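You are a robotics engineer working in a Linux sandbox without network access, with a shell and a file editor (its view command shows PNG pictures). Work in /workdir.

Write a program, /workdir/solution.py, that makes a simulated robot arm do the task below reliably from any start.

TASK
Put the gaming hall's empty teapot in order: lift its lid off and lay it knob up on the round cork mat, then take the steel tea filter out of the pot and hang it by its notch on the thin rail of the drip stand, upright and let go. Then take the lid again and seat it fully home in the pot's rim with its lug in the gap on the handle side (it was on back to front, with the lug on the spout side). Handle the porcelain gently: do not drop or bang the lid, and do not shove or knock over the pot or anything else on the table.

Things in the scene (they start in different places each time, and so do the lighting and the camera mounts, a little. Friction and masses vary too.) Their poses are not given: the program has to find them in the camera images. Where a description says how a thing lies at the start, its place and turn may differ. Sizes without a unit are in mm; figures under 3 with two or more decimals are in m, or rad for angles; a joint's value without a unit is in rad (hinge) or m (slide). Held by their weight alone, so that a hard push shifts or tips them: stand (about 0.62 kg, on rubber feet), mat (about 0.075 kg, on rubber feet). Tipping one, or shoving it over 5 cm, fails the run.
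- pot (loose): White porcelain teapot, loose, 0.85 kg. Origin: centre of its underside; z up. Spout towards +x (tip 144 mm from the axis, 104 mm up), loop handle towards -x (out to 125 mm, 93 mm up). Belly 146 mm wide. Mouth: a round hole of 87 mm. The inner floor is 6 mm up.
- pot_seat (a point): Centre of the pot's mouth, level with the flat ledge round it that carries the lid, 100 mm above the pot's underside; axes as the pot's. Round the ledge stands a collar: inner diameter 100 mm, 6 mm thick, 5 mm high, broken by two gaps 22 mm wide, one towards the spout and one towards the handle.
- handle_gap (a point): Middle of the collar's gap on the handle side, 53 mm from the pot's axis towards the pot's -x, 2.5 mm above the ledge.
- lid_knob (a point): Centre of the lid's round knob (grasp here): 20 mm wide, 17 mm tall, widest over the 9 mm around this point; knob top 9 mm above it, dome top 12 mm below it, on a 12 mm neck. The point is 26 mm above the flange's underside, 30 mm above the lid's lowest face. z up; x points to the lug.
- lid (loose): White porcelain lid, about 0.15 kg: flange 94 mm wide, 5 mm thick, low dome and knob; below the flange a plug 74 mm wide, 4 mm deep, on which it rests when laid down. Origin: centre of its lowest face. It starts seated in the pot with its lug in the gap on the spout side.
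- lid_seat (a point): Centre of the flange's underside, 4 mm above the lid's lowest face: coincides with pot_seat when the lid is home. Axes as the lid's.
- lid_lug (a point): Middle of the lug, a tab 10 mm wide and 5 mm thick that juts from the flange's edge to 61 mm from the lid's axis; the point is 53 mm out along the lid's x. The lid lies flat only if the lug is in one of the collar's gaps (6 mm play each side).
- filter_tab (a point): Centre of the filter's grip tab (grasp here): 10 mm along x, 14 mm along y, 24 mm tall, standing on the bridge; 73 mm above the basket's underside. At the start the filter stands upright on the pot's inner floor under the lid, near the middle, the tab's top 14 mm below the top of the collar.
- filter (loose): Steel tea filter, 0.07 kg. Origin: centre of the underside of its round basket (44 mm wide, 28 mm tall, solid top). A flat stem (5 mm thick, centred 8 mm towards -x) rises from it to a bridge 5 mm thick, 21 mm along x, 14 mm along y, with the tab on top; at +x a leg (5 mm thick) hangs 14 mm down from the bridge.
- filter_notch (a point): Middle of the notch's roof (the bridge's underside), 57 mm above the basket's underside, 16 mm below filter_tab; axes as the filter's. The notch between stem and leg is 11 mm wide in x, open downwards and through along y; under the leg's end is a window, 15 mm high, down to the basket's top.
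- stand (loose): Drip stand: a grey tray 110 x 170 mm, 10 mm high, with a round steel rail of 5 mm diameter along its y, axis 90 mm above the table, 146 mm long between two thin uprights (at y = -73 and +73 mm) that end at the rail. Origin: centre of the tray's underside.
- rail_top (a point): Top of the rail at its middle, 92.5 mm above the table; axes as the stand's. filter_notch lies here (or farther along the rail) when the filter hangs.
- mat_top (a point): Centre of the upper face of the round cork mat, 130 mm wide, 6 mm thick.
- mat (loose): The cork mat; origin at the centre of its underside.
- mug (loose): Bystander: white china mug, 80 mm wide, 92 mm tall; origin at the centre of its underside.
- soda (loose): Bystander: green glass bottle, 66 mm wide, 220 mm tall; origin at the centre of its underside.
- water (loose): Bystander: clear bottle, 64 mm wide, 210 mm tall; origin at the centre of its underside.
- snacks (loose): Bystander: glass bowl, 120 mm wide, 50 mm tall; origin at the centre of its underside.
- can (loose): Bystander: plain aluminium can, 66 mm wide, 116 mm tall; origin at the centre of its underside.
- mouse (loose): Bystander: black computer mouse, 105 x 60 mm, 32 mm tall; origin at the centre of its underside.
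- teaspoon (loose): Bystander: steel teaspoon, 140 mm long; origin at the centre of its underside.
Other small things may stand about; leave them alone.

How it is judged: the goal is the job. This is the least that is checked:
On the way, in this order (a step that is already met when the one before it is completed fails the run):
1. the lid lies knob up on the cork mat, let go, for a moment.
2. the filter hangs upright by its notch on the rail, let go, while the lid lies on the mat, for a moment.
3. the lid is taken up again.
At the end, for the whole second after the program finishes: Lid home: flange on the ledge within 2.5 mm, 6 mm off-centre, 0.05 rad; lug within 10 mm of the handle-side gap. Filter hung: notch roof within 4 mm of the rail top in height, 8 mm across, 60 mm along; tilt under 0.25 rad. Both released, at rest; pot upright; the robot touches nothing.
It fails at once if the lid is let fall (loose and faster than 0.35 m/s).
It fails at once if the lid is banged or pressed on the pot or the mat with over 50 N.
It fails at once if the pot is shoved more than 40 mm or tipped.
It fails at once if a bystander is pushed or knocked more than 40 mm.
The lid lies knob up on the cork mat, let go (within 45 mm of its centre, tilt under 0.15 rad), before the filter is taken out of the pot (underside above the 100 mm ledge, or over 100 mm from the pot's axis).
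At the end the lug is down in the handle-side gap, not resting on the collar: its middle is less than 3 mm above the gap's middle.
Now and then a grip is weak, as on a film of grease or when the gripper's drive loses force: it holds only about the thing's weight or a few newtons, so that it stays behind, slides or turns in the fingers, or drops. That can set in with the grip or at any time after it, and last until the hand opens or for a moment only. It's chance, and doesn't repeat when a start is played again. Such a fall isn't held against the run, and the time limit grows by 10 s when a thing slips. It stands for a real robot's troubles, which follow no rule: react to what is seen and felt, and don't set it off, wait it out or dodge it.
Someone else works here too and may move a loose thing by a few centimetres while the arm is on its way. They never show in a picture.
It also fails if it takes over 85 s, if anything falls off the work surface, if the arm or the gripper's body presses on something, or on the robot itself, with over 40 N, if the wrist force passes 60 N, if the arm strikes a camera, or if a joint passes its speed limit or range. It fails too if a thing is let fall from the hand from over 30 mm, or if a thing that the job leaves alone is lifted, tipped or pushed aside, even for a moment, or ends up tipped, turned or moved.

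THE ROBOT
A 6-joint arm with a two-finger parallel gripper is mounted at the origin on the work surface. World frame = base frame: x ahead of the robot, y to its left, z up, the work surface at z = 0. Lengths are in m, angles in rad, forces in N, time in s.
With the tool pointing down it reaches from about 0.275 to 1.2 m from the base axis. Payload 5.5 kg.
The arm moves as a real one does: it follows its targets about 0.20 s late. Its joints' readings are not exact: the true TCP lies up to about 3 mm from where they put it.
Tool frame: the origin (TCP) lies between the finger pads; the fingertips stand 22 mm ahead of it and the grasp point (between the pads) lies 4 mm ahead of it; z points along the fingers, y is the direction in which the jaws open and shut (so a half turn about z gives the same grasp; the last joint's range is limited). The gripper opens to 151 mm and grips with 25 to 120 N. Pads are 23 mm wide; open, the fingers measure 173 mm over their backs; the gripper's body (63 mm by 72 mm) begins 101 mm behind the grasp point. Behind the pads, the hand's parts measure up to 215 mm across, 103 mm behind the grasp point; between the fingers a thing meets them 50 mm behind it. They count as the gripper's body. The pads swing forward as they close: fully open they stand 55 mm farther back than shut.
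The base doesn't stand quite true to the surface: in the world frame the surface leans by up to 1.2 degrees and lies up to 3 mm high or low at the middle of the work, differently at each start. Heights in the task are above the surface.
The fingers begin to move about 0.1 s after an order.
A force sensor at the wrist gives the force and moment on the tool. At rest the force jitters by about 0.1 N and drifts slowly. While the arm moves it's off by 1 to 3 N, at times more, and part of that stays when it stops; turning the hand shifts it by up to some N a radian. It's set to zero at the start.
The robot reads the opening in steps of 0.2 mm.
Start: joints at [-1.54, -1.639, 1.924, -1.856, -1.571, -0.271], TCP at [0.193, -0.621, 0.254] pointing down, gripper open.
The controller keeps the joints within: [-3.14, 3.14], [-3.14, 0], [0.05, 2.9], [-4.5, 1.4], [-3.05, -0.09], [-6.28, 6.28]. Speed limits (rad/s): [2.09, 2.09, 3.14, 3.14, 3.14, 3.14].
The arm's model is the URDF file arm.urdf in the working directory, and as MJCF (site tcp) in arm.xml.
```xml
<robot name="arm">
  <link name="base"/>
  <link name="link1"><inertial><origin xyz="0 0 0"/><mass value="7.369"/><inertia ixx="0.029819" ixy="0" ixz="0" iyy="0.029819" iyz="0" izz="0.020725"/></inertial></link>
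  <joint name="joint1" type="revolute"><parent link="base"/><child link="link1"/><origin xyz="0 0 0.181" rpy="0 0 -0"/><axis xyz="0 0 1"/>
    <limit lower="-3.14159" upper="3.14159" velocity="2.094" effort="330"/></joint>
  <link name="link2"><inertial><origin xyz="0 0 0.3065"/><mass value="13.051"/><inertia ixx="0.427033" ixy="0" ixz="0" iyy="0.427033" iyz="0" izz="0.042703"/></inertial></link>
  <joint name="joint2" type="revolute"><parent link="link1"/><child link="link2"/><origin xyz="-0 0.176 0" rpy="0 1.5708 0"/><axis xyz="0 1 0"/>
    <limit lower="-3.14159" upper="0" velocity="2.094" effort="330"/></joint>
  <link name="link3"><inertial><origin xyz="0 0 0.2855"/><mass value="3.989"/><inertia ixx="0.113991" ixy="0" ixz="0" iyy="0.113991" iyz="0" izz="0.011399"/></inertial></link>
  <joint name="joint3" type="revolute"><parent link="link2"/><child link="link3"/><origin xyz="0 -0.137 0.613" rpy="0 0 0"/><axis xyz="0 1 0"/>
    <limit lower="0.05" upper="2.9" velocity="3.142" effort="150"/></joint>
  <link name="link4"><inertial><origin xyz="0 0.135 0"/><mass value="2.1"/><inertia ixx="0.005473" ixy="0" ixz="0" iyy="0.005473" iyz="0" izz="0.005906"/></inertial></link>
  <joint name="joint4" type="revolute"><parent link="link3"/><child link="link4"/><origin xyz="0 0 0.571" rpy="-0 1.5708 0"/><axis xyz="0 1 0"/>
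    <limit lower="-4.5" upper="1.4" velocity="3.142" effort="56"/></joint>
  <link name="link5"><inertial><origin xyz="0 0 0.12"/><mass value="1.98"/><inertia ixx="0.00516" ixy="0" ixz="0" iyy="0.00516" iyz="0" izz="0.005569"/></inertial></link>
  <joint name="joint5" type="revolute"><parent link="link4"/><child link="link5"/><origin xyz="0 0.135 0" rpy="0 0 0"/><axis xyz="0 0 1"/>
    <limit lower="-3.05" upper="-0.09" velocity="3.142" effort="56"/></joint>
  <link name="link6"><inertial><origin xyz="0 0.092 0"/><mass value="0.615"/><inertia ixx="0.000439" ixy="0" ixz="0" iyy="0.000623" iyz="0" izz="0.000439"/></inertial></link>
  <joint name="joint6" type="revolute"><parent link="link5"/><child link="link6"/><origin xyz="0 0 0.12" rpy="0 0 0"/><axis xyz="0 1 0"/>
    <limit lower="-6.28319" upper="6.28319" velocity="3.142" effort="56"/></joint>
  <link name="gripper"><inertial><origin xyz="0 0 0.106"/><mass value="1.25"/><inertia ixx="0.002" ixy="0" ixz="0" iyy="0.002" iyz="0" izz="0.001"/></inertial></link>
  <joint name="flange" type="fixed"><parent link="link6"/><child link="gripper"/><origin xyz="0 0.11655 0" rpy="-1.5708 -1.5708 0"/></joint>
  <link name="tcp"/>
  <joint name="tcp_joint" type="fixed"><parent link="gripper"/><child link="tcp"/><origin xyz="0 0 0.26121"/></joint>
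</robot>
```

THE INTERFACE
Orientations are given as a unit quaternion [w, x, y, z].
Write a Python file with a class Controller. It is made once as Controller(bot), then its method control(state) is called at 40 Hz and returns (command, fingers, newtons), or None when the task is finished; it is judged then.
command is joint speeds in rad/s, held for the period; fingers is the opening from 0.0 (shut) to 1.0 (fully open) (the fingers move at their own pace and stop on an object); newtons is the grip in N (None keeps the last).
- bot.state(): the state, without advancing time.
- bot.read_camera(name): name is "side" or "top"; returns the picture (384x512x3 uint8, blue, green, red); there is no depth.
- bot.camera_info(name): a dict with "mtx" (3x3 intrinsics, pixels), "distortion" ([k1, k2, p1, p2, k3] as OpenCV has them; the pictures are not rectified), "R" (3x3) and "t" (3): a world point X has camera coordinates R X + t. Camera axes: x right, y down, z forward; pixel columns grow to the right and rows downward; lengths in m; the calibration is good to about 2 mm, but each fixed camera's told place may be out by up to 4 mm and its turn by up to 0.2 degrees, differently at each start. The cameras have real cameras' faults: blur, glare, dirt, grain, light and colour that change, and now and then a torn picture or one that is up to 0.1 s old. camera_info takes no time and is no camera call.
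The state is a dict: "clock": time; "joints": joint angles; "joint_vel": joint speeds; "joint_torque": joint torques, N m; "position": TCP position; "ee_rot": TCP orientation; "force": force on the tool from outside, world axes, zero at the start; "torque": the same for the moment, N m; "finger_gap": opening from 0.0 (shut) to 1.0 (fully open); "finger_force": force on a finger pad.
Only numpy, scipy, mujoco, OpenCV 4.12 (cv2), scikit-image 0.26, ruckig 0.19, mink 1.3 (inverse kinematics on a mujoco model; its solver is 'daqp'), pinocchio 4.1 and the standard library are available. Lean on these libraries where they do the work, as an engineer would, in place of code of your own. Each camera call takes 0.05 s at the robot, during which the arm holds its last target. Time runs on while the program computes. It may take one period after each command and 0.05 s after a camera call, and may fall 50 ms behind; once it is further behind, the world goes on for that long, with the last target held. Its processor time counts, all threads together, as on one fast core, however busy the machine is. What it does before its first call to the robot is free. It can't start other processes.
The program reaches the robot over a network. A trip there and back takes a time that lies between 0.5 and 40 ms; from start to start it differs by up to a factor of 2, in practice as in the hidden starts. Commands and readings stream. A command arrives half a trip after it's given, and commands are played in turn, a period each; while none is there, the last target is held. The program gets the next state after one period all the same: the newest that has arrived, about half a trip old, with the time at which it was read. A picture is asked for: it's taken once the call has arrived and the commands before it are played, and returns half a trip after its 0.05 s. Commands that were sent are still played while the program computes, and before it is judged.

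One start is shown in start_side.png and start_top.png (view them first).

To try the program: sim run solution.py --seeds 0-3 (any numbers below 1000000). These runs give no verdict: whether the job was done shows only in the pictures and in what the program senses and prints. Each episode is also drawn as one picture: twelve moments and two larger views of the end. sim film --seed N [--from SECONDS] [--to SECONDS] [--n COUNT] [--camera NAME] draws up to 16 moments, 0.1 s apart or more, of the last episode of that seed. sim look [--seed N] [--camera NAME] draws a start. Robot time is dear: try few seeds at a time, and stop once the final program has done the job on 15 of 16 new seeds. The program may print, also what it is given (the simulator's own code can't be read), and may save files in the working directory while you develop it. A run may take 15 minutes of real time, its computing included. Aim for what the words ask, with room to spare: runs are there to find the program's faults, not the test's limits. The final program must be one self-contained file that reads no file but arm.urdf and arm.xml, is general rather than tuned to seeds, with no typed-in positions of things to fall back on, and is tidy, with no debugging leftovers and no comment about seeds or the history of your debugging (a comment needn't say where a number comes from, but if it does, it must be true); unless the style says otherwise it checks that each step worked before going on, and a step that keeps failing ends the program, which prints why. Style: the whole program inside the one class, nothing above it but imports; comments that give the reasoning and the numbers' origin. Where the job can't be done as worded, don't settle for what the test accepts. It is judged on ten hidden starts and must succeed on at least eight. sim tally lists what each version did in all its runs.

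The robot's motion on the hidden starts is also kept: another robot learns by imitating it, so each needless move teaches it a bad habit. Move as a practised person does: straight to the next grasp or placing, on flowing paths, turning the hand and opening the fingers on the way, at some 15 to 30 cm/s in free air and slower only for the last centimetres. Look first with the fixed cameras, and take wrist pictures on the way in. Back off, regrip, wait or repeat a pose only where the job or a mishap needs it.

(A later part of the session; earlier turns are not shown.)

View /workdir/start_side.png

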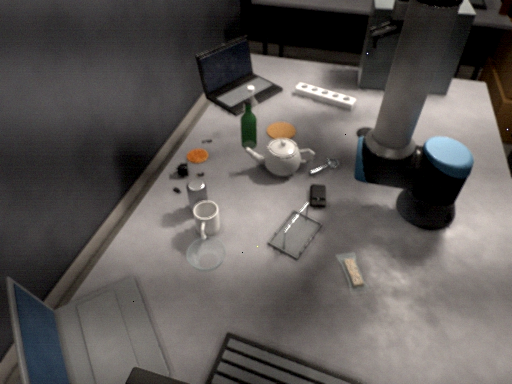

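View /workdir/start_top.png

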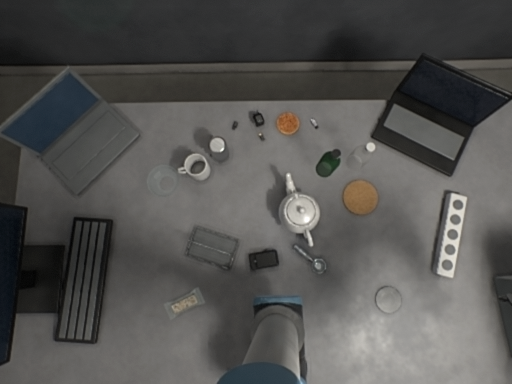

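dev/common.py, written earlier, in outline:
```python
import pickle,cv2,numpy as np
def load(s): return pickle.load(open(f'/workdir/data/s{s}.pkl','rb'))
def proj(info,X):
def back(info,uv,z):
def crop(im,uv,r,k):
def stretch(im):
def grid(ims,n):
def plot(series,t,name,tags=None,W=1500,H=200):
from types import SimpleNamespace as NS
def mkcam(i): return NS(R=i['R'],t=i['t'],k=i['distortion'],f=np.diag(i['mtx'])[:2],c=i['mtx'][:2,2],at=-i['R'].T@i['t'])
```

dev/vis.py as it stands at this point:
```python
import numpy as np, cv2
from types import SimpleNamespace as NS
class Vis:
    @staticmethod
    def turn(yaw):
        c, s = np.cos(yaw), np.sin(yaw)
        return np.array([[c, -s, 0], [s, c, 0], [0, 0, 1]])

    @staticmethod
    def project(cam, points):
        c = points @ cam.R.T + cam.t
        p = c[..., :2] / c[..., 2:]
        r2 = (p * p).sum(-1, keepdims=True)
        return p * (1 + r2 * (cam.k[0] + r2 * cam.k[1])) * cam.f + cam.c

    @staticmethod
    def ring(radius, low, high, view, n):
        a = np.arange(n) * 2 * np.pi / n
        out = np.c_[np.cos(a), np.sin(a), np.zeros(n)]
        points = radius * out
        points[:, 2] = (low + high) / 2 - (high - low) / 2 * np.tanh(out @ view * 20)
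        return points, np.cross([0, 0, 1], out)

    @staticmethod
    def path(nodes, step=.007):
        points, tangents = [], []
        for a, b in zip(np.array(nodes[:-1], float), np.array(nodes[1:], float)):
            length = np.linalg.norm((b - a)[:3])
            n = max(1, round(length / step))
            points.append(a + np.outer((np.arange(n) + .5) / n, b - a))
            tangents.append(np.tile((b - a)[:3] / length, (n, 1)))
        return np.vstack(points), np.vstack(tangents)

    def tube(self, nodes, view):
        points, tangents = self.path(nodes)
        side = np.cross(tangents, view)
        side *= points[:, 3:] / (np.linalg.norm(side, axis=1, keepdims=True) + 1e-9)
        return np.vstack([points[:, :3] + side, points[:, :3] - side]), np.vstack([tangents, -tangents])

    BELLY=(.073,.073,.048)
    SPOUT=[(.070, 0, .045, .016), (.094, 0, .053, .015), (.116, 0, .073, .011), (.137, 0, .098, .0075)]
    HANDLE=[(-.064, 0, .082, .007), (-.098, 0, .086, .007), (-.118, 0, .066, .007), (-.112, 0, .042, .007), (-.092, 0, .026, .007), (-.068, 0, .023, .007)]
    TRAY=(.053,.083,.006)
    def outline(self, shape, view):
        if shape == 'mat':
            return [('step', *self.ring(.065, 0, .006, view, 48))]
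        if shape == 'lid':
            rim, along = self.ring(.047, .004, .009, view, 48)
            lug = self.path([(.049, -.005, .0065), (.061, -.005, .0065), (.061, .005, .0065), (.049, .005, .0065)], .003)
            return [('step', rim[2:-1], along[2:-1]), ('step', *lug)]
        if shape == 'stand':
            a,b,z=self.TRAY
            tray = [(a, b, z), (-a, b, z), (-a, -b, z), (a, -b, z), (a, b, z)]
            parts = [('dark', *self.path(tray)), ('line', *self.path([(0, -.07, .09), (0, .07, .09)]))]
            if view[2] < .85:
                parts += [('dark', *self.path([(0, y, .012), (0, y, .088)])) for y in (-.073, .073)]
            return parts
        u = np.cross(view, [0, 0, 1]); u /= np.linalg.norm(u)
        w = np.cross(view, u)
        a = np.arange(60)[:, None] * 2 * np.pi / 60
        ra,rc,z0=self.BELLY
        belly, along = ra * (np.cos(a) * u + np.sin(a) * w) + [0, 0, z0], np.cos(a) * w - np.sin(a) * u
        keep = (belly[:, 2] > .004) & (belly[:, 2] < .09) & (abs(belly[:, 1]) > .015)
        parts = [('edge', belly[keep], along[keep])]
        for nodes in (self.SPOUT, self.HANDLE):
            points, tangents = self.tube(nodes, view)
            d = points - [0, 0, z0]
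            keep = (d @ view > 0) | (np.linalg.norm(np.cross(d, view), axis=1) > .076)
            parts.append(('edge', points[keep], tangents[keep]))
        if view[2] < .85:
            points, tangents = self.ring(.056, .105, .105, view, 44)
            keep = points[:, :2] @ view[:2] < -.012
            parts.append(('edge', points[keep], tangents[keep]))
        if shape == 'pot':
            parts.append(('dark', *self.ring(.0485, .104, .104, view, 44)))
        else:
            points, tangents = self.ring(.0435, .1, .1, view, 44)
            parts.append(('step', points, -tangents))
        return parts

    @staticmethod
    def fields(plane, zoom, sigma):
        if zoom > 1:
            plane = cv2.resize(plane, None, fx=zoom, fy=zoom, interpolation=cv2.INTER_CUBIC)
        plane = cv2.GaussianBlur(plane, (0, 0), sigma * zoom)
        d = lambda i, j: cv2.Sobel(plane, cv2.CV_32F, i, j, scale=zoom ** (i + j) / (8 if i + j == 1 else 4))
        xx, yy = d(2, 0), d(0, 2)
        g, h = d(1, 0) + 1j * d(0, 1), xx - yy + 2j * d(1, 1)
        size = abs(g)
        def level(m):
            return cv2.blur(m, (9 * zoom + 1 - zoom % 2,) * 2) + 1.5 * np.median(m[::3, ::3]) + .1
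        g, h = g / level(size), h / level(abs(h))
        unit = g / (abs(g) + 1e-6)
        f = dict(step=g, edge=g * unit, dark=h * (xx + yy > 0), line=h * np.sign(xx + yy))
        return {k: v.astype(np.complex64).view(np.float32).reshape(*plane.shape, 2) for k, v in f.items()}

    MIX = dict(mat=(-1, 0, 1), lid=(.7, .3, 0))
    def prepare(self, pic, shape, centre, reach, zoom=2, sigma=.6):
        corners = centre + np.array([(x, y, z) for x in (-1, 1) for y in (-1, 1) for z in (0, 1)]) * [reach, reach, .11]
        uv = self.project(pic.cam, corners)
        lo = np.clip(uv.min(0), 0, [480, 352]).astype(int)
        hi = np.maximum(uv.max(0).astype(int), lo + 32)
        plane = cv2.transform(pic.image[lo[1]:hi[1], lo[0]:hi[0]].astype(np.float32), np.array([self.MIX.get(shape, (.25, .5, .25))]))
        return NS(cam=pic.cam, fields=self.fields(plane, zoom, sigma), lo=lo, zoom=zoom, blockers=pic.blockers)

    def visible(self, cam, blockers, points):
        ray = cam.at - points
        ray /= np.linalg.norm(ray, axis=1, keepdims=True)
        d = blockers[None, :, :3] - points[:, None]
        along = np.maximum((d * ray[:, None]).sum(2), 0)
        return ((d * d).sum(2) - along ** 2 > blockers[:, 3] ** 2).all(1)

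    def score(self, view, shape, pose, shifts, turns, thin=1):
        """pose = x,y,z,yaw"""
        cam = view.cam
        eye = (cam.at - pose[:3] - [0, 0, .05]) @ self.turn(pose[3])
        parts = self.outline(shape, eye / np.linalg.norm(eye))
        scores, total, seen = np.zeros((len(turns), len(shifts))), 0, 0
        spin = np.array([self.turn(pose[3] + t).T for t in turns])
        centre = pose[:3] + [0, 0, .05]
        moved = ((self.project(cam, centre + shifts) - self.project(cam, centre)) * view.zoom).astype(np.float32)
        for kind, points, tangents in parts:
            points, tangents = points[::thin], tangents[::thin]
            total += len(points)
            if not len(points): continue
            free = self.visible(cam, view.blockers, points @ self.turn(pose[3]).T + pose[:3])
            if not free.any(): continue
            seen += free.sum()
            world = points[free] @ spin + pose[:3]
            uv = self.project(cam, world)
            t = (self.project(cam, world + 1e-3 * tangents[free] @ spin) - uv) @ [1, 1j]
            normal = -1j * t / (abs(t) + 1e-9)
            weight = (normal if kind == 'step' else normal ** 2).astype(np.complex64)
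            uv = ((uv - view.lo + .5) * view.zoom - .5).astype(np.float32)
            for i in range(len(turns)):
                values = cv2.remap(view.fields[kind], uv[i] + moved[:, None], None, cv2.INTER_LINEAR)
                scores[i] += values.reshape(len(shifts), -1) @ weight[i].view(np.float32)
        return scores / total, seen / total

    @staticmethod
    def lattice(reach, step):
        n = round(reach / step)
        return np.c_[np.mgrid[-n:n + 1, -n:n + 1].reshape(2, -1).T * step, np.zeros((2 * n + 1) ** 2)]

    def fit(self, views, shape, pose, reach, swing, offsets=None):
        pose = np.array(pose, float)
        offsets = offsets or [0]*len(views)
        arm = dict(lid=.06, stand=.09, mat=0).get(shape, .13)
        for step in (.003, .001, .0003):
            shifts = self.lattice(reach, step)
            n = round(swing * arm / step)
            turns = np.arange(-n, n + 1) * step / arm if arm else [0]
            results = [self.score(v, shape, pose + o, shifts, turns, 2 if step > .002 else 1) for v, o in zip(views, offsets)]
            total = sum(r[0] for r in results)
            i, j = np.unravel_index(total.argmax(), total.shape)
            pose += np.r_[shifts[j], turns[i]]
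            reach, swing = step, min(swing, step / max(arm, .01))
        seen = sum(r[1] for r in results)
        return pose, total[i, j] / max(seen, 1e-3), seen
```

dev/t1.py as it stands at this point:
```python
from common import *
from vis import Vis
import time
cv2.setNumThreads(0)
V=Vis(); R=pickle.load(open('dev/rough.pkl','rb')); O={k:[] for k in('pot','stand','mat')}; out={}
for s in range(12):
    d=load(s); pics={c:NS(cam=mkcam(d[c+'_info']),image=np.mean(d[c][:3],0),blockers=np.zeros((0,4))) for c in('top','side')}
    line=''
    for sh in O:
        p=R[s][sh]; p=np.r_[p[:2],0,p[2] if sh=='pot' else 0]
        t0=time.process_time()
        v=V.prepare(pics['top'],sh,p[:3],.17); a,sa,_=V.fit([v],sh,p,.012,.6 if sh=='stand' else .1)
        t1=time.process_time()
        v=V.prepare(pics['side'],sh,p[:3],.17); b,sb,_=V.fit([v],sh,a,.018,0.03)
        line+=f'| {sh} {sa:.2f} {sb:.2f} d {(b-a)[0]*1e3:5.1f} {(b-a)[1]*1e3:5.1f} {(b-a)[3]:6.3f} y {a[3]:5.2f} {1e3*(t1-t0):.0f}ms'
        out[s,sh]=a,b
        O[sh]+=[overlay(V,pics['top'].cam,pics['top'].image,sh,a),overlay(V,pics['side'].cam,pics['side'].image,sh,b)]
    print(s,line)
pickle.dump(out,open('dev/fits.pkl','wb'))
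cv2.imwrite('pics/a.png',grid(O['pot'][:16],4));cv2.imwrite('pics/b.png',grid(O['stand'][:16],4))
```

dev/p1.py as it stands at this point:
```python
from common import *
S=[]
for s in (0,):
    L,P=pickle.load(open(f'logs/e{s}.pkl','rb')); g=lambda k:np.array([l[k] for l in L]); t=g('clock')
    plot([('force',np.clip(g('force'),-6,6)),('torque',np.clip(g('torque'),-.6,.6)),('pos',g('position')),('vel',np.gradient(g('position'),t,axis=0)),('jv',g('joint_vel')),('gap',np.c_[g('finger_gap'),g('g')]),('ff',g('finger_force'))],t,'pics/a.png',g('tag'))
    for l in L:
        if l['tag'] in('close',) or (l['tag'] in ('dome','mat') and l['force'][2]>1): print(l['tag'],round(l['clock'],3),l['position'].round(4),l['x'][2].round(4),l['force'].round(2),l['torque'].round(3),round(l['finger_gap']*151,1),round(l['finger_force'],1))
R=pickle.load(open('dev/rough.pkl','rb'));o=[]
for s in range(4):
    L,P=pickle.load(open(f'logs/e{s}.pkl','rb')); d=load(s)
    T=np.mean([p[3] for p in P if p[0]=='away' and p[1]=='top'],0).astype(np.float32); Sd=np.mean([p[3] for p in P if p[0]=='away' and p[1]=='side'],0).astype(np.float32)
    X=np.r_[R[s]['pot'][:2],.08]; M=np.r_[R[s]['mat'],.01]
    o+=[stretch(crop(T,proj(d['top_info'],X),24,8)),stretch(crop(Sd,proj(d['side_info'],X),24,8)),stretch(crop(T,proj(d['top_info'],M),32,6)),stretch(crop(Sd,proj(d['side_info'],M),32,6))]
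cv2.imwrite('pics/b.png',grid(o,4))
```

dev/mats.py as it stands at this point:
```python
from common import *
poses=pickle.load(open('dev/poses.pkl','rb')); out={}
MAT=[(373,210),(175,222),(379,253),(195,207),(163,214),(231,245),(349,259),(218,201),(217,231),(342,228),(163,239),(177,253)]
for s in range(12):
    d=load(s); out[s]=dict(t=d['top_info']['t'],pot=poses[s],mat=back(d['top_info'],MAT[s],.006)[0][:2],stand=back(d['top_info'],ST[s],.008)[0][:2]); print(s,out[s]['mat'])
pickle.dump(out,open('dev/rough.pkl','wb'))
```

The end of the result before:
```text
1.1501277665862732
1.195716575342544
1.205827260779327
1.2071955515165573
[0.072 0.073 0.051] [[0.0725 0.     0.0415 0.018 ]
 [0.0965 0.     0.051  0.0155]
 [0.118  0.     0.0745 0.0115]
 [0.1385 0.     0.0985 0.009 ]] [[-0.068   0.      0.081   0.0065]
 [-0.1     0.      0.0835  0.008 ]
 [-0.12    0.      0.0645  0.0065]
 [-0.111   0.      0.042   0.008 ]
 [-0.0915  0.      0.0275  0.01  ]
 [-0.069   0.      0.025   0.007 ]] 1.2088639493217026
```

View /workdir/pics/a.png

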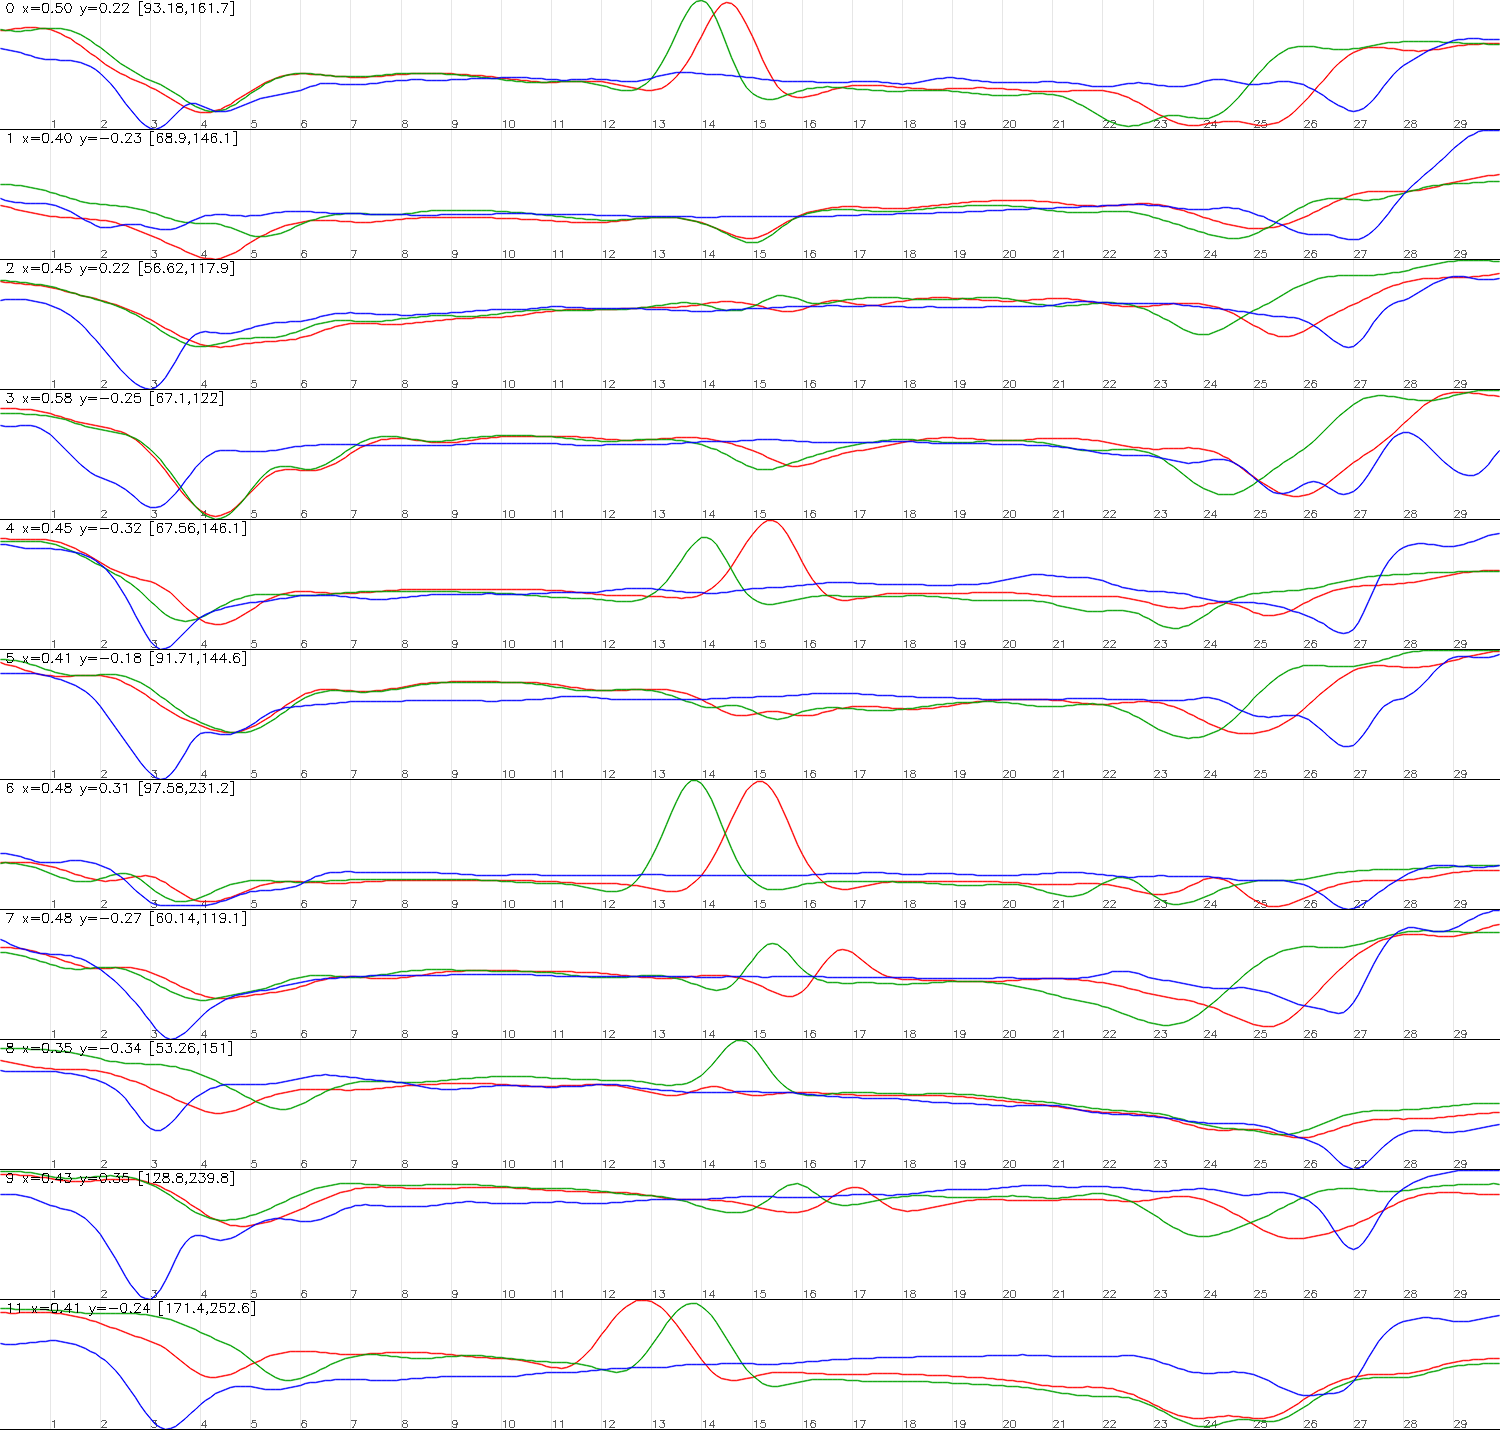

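```bash
cd /workdir; python - <<'E'
s=open('dev/vis.py').read()
s=s.replace("""        g, h = g / level(size), h / level(abs(h))
        unit = g / (abs(g) + 1e-6)
        f = dict(step=g, edge=g * unit, dark=h * (xx + yy > 0), line=h * np.sign(xx + yy))
""","""        g = g / level(size)
        box = np.ones((3 * zoom + 1 - zoom % 2,) * 2, np.uint8)
        thin = cv2.morphologyEx(plane, cv2.MORPH_BLACKHAT, box) + cv2.morphologyEx(plane, cv2.MORPH_TOPHAT, box)
        f = dict(step=g, edge=g * g / (abs(g) + 1e-6), dark=h * (xx + yy > 0) / level(abs(h)),
                 line=h * np.sign(xx + yy) * thin / (level(thin) * (abs(h) + 1e-6)))
""")
s=s.replace("BELLY=(.073,.073,.048)","BELLY=(.072,.073,.051)")
s=s.replace("[(.070, 0, .045, .016), (.094, 0, .053, .015), (.116, 0, .073, .011), (.137, 0, .098, .0075)]","[(.072, 0, .042, .018), (.096, 0, .051, .0155), (.118, 0, .074, .0115), (.138, 0, .098, .0085)]")
s=s.replace("[(-.064, 0, .082, .007), (-.098, 0, .086, .007), (-.118, 0, .066, .007), (-.112, 0, .042, .007), (-.092, 0, .026, .007), (-.068, 0, .023, .007)]","[(x,0,z,.0075) for x,z in ((-.068,.081),(-.1,.084),(-.119,.065),(-.111,.042),(-.092,.027),(-.069,.025))]")
s=s.replace("[(0, -.07, .09), (0, .07, .09)]))]","[(0, -.07, .09), (0, .07, .09)], .003))]")
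s+='''
    # filter
    BOXES = [(-.0105, -.0055, .028, .057), (.0055, .0105, .043, .057), (-.0105, .0105, .057, .062), (-.005, .005, .062, .085)]
    def draw_filter(self, cam, pose, origin, size, zoom=4):
        """labels: 1 basket side 2 basket top 3 +-x faces 4 +-y faces 5 bridge top 6 tab top"""
        spin = self.turn(pose[3])
        eye = (cam.at - pose[:3]) @ spin
        label = np.zeros((size * zoom, size * zoom), np.uint8)
        def fill(points, value):
            uv = (self.project(cam, np.array(points) @ spin.T + pose[:3]) - origin + .5) * zoom - .5
            cv2.fillConvexPoly(label, cv2.convexHull(np.int32(uv * 16)), value, shift=4)
        top = self.ring(.022, .028, .028, eye, 24)[0]
        fill(np.vstack([top, top * [1, 1, 0]]), 1)
        fill(top, 2)
        boxes = self.BOXES if eye[0] > 0 else [self.BOXES[i] for i in (1, 0, 2, 3)]
        y = np.copysign(.007, eye[1])
        for x0, x1, z0, z1 in boxes:
            x = x1 if eye[0] > 0 else x0
            fill([(x, b, c) for b in (-y, y) for c in (z0, z1)], 3)
            fill([(a, y, c) for a in (x0, x1) for c in (z0, z1)], 4)
            if z1 > .06:
                fill([(a, b, z1) for a in (x0, x1) for b in (-y, y)], 5 if z1 < .07 else 6)
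        return label
'''
open('dev/vis.py','w').write(s)
E
python dev/t1.py
cat > dev/t3.py <<'E'
from common import *
from vis import Vis
import time
cv2.setNumThreads(0)
V=Vis(); F=pickle.load(open('dev/fits.pkl','rb'))
def fitf(V,cam,image,pot,sig=.7,groups=((1,2),(3,4),(5,),(6,))):
    Z=4; N=40
    base=np.r_[pot[:2],pot[2]+.006]
    c=V.project(cam,pot[:3]+[0,0,.1]); org=np.round(c).astype(int)-N//2
    G=image[org[1]:org[1]+N,org[0]:org[0]+N].mean(2)
    vv,uu=np.mgrid[:N,:N]; rad=np.linalg.norm(V.project(cam,pot[:3]+[.0435,0,.1])-c)
    m=np.hypot(uu+org[0]-c[0],vv+org[1]-c[1])<rad-2
    u,v,y=uu[m],vv[m],G[m]
    J=np.array([V.project(cam,base+[0,0,.06]+d)-V.project(cam,base+[0,0,.06]) for d in np.eye(3)[:2]*1e-3])*1e3
    x=np.c_[u-u.mean(),v-v.mean()]/10
    B=np.c_[np.ones(len(u)),x,x**2,x[:,0]*x[:,1]]
    def trial(yaw,sh):
        L=V.draw_filter(cam,np.r_[base,yaw],org,N,Z)
        lay=cv2.GaussianBlur(np.dstack([np.isin(L,g) for g in groups]).astype(np.float32),(0,0),sig*Z)
        d=sh[:,:2]@J
        A=cv2.remap(lay,np.float32((u-d[:,:1]+.5)*Z-.5),np.float32((v-d[:,1:]+.5)*Z-.5),cv2.INTER_LINEAR)
        A=np.concatenate([np.broadcast_to(B,(len(sh),*B.shape)),A],2)
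        At=A.transpose(0,2,1); k=np.linalg.solve(At@A+1e-2*np.eye(A.shape[2]),(At@y)[...,None])
        pred=(A@k)[...,0]; e=((pred-y)**2).mean(1)
        e=e+1e3*(k[:,-1,0]<k[:,6,0])
        j=e.argmin(); return e[j],yaw,sh[j],pred[j],k[j,6:,0]
    r=min((trial(yw,V.lattice(.02,.002)) for yw in(0,1.57)),key=lambda r:r[0])
    rs=[trial(yw,r[2]+V.lattice(.0024,.0006)) for yw in np.arange(36)*np.pi/18]
    b=min(rs,key=lambda r:r[0]); P=G.copy(); P[m]=b[3]; P[~m]=y.mean(); G[~m]=y.mean()
    return b,np.array([r[0] for r in rs]),np.hstack([G,P])
if __name__=='__main__':
  o=[];S=[]
  for s in range(4):
    L,P=pickle.load(open(f'logs/e{s}.pkl','rb')); d=load(s); cam=mkcam(d['top_info'])
    for tag in('overmat','away'):
        T=np.mean([p[3] for p in P if p[0]==tag and p[1]=='top'],0); pic=NS(cam=cam,image=T,blockers=np.zeros((0,4)))
        p0=F[s,'pot'][0]; p,sc,_=V.fit([V.prepare(pic,'open',p0[:3],.17)],'open',p0,.01,.05)
        t=time.process_time(); b,E,im=fitf(V,cam,T,p)
        print(s,((p-p0)*1e3).round(1),round(sc,2),'yaw',np.degrees(b[1]).round(),'rel',np.degrees(b[1]-p[3]).round(),b[2]*1e3,b[0].round(1),E.max().round(1),b[4].round(),time.process_time()-t)
        o.append(cv2.resize(stretch(im),None,fx=8,fy=8,interpolation=cv2.INTER_CUBIC)); S.append((str(s),E))
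  cv2.imwrite('pics/b.png',grid(o,2)); plot(S,np.arange(36.),'pics/a.png',H=100,W=800)
E
python dev/t3.py
```

View /workdir/pics/b.png

View /workdir/pics/a.png

```text
0 | pot 1.40 1.11 d  -7.4   2.7  0.021 y -1.01 64ms| stand 1.55 1.37 d  -6.7   4.3 -0.003 y -0.29 7ms| mat 1.57 2.38 d  -6.0   6.0  0.000 y  0.00 3ms
1 | pot 1.58 1.28 d   1.6 -10.6  0.015 y  0.46 7ms| stand 1.47 1.20 d   0.7 -12.3 -0.011 y -0.02 8ms| mat 1.64 2.82 d   2.6  -8.3  0.000 y  0.00 3ms
2 | pot 1.46 1.19 d   2.7   5.0  0.015 y -0.75 7ms| stand 0.81 1.60 d   0.7  10.6  0.022 y  0.10 7ms| mat 1.53 2.46 d   3.3  15.0  0.000 y  0.00 3ms
3 | pot 1.17 1.09 d  -1.0   1.7 -0.008 y  0.09 7ms| stand 1.30 1.09 d   3.0   1.0  0.008 y  0.41 7ms| mat 1.59 2.45 d   0.0   1.3  0.000 y  0.00 3ms
4 | pot 1.42 0.77 d   3.0   1.7  0.028 y -0.40 7ms| stand 1.67 0.93 d   5.6   0.7 -0.007 y -0.11 7ms| mat 1.59 1.91 d   1.7   1.0  0.000 y  0.00 3ms
5 | pot 1.61 0.67 d   3.3   1.7 -0.041 y  0.44 7ms| stand 0.97 1.72 d   2.0  13.7 -0.003 y -0.11 7ms| mat 1.62 2.69 d   1.3   1.3  0.000 y  0.00 3ms
6 | pot 1.39 0.80 d   3.4  -3.0  0.012 y  0.08 6ms| stand 1.41 1.59 d   5.0   3.0 -0.008 y  0.26 7ms| mat 1.57 2.35 d   1.3  -4.0  0.000 y  0.00 3ms
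7 | pot 1.33 0.58 d   6.7  -3.0 -0.021 y -0.12 7ms| stand 1.38 1.66 d   2.0   7.3 -0.011 y  0.06 7ms| mat 1.57 2.70 d   4.4  -2.3  0.000 y  0.00 3ms
8 | pot 1.49 0.87 d  -1.0 -11.7  0.000 y  0.08 7ms| stand 1.49 0.82 d  -4.7  -8.7 -0.004 y -0.09 7ms| mat 1.61 2.57 d  -1.7  -6.3  0.000 y  0.00 2ms
9 | pot 1.40 1.31 d  -3.0   5.3  0.010 y  0.51 6ms| stand 0.94 1.72 d  -0.7  14.0  0.011 y  0.26 6ms| mat 1.57 2.69 d  -2.0   7.7  0.000 y  0.00 2ms
10 | pot 0.55 0.98 d  17.0   6.0 -0.036 y -0.40 6ms| stand 0.80 1.76 d  -4.0  19.3 -0.029 y  0.42 6ms| mat 1.63 2.62 d  -1.7  -0.7  0.000 y  0.00 2ms
11 | pot 1.52 0.81 d   7.7   0.3 -0.003 y -0.99 6ms| stand 1.56 1.53 d  11.7   3.0 -0.019 y  0.27 6ms| mat 1.62 2.53 d   8.0   4.0  0.000 y  0.00 2ms
0 [-0.6  0.7  0.   7.7] 1.52 yaw 70.0 rel 127.0 [11.4  1.4  0. ] 215.7 322.7 [-28.  94.  35.  63.] 0.14107625000000001
0 [-0.6  0.7  0.   7.7] 1.53 yaw 70.0 rel 127.0 [11.6  1.4  0. ] 209.9 311.5 [-28.  93.  34.  59.] 0.0613822
1 [ 0.3  5.3  0.  -7.7] 1.76 yaw 220.0 rel 194.0 [ 2.6 -4.8  0. ] 200.4 292.4 [-11. -76.  67. 149.] 0.06763641000000009
1 [ 0.   5.3  0.  -5.4] 1.73 yaw 220.0 rel 194.0 [ 2.8 -3.4  0. ] 160.5 218.0 [-14. -99.  34. 117.] 0.06252035
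2 [-0.3  0.7  0.   0. ] 1.52 yaw 90.0 rel 133.0 [-3.2  4.6  0. ] 125.5 165.9 [-24. -40.  43.  79.] 0.059682369999999985
2 [-0.3  0.6  0.   0. ] 1.56 yaw 280.0 rel 323.0 [-3.2  4.6  0. ] 116.9 157.0 [-24. -32.  50.  78.] 0.059481510000000015
3 [-0.3  0.7  0.  -2.3] 1.27 yaw 190.0 rel 185.0 [ 4. -4.  0.] 111.8 161.4 [-29. -98.  27.  82.] 0.07226235000000003
3 [-0.3  0.7  0.  -3.1] 1.27 yaw 190.0 rel 185.0 [ 4. -4.  0.] 107.3 153.0 [-29. -95.  26.  79.] 0.06382092000000006
```

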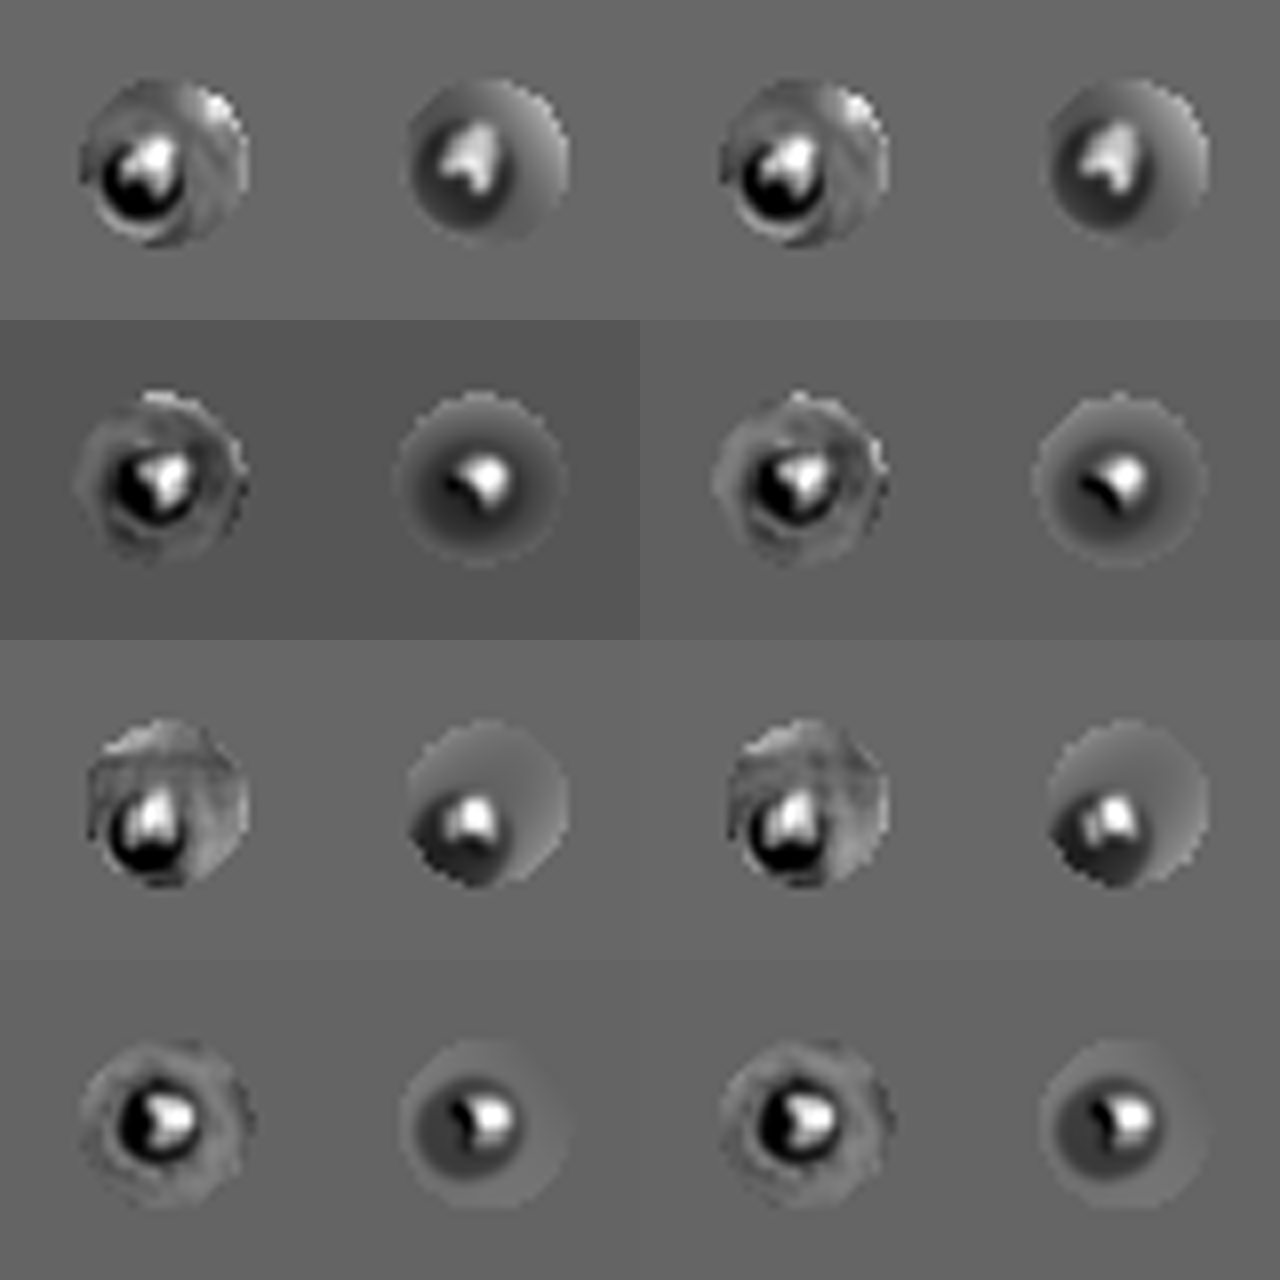

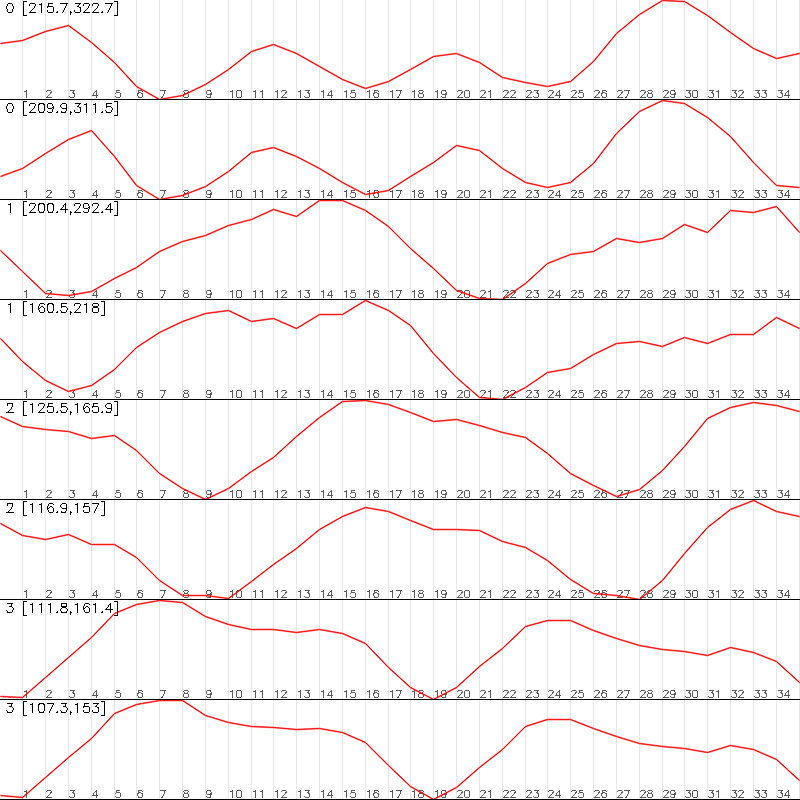

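```bash
cd /workdir; cat > dev/t4.py <<'E'
from common import *
from vis import Vis
import mujoco
V=Vis(); R=pickle.load(open('dev/rough.pkl','rb'))
for s,t in((2,12.8),(3,12.5)):
    L,P=pickle.load(open(f'logs/e{s}.pkl','rb')); l=min(L,key=lambda l:abs(l['clock']-t)); print(l['position']-np.r_[R[s]['mat'],0], [x['clock'] for x in L if x['tag']=='lift'][0])
m=mujoco.MjModel.from_xml_path('arm.xml'); D=mujoco.MjData(m)
LIMBS=[(1,(0,0,-.1),(0,0,.03),.095),(2,(0,-.15,0),(0,.04,0),.085),(2,(0,0,0),(0,0,.613),.065),(3,(0,-.02,0),(0,.17,0),.07),(3,(0,0,0),(0,0,.571),.052),
 (4,(0,-.025,0),(0,.135,0),.053),(5,(0,0,-.025),(0,0,.12),.053),(6,(0,-.025,0),(0,.12,0),.053),(7,(0,0,.03),(0,0,.13),.047),(7,(0,0,.17),(0,0,.2),.035),(7,(0,0,.23),(0,0,.27),.02)]
o=[]
for s in(0,3):
  L,P=pickle.load(open(f'logs/e{s}.pkl','rb')); d=load(s)
  for c in('top','side'):
    for tag in('go','above','overmat'):
        p=[p for p in P if p[0]==tag and p[1]==c][0]; D.qpos[:]=p[2]['joints']; mujoco.mj_kinematics(m,D); cam=mkcam(d[c+'_info']); im=p[3].copy()
        for b,a0,a1,r in LIMBS:
            for x in np.linspace(a0,a1,int(np.linalg.norm(np.subtract(a0,a1))/r*1.2)+2):
                X=D.xpos[b]+D.xmat[b].reshape(3,3)@x; z=(cam.R@X+cam.t)[2]; uv=V.project(cam,X)
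                if z>.1 and abs(uv).max()<900: cv2.circle(im,tuple(uv.astype(int).tolist()),int(r/z*cam.f[0]),(0,0,255))
        o.append(im)
cv2.imwrite('pics/a.png',grid(o,3))
E
python dev/t4.py
```

View /workdir/pics/a.png

```text
[0.02627157 0.03688649 0.19991135] 9.5583
[-0.02287516 -0.23738648  0.19996501] 9.8833
```

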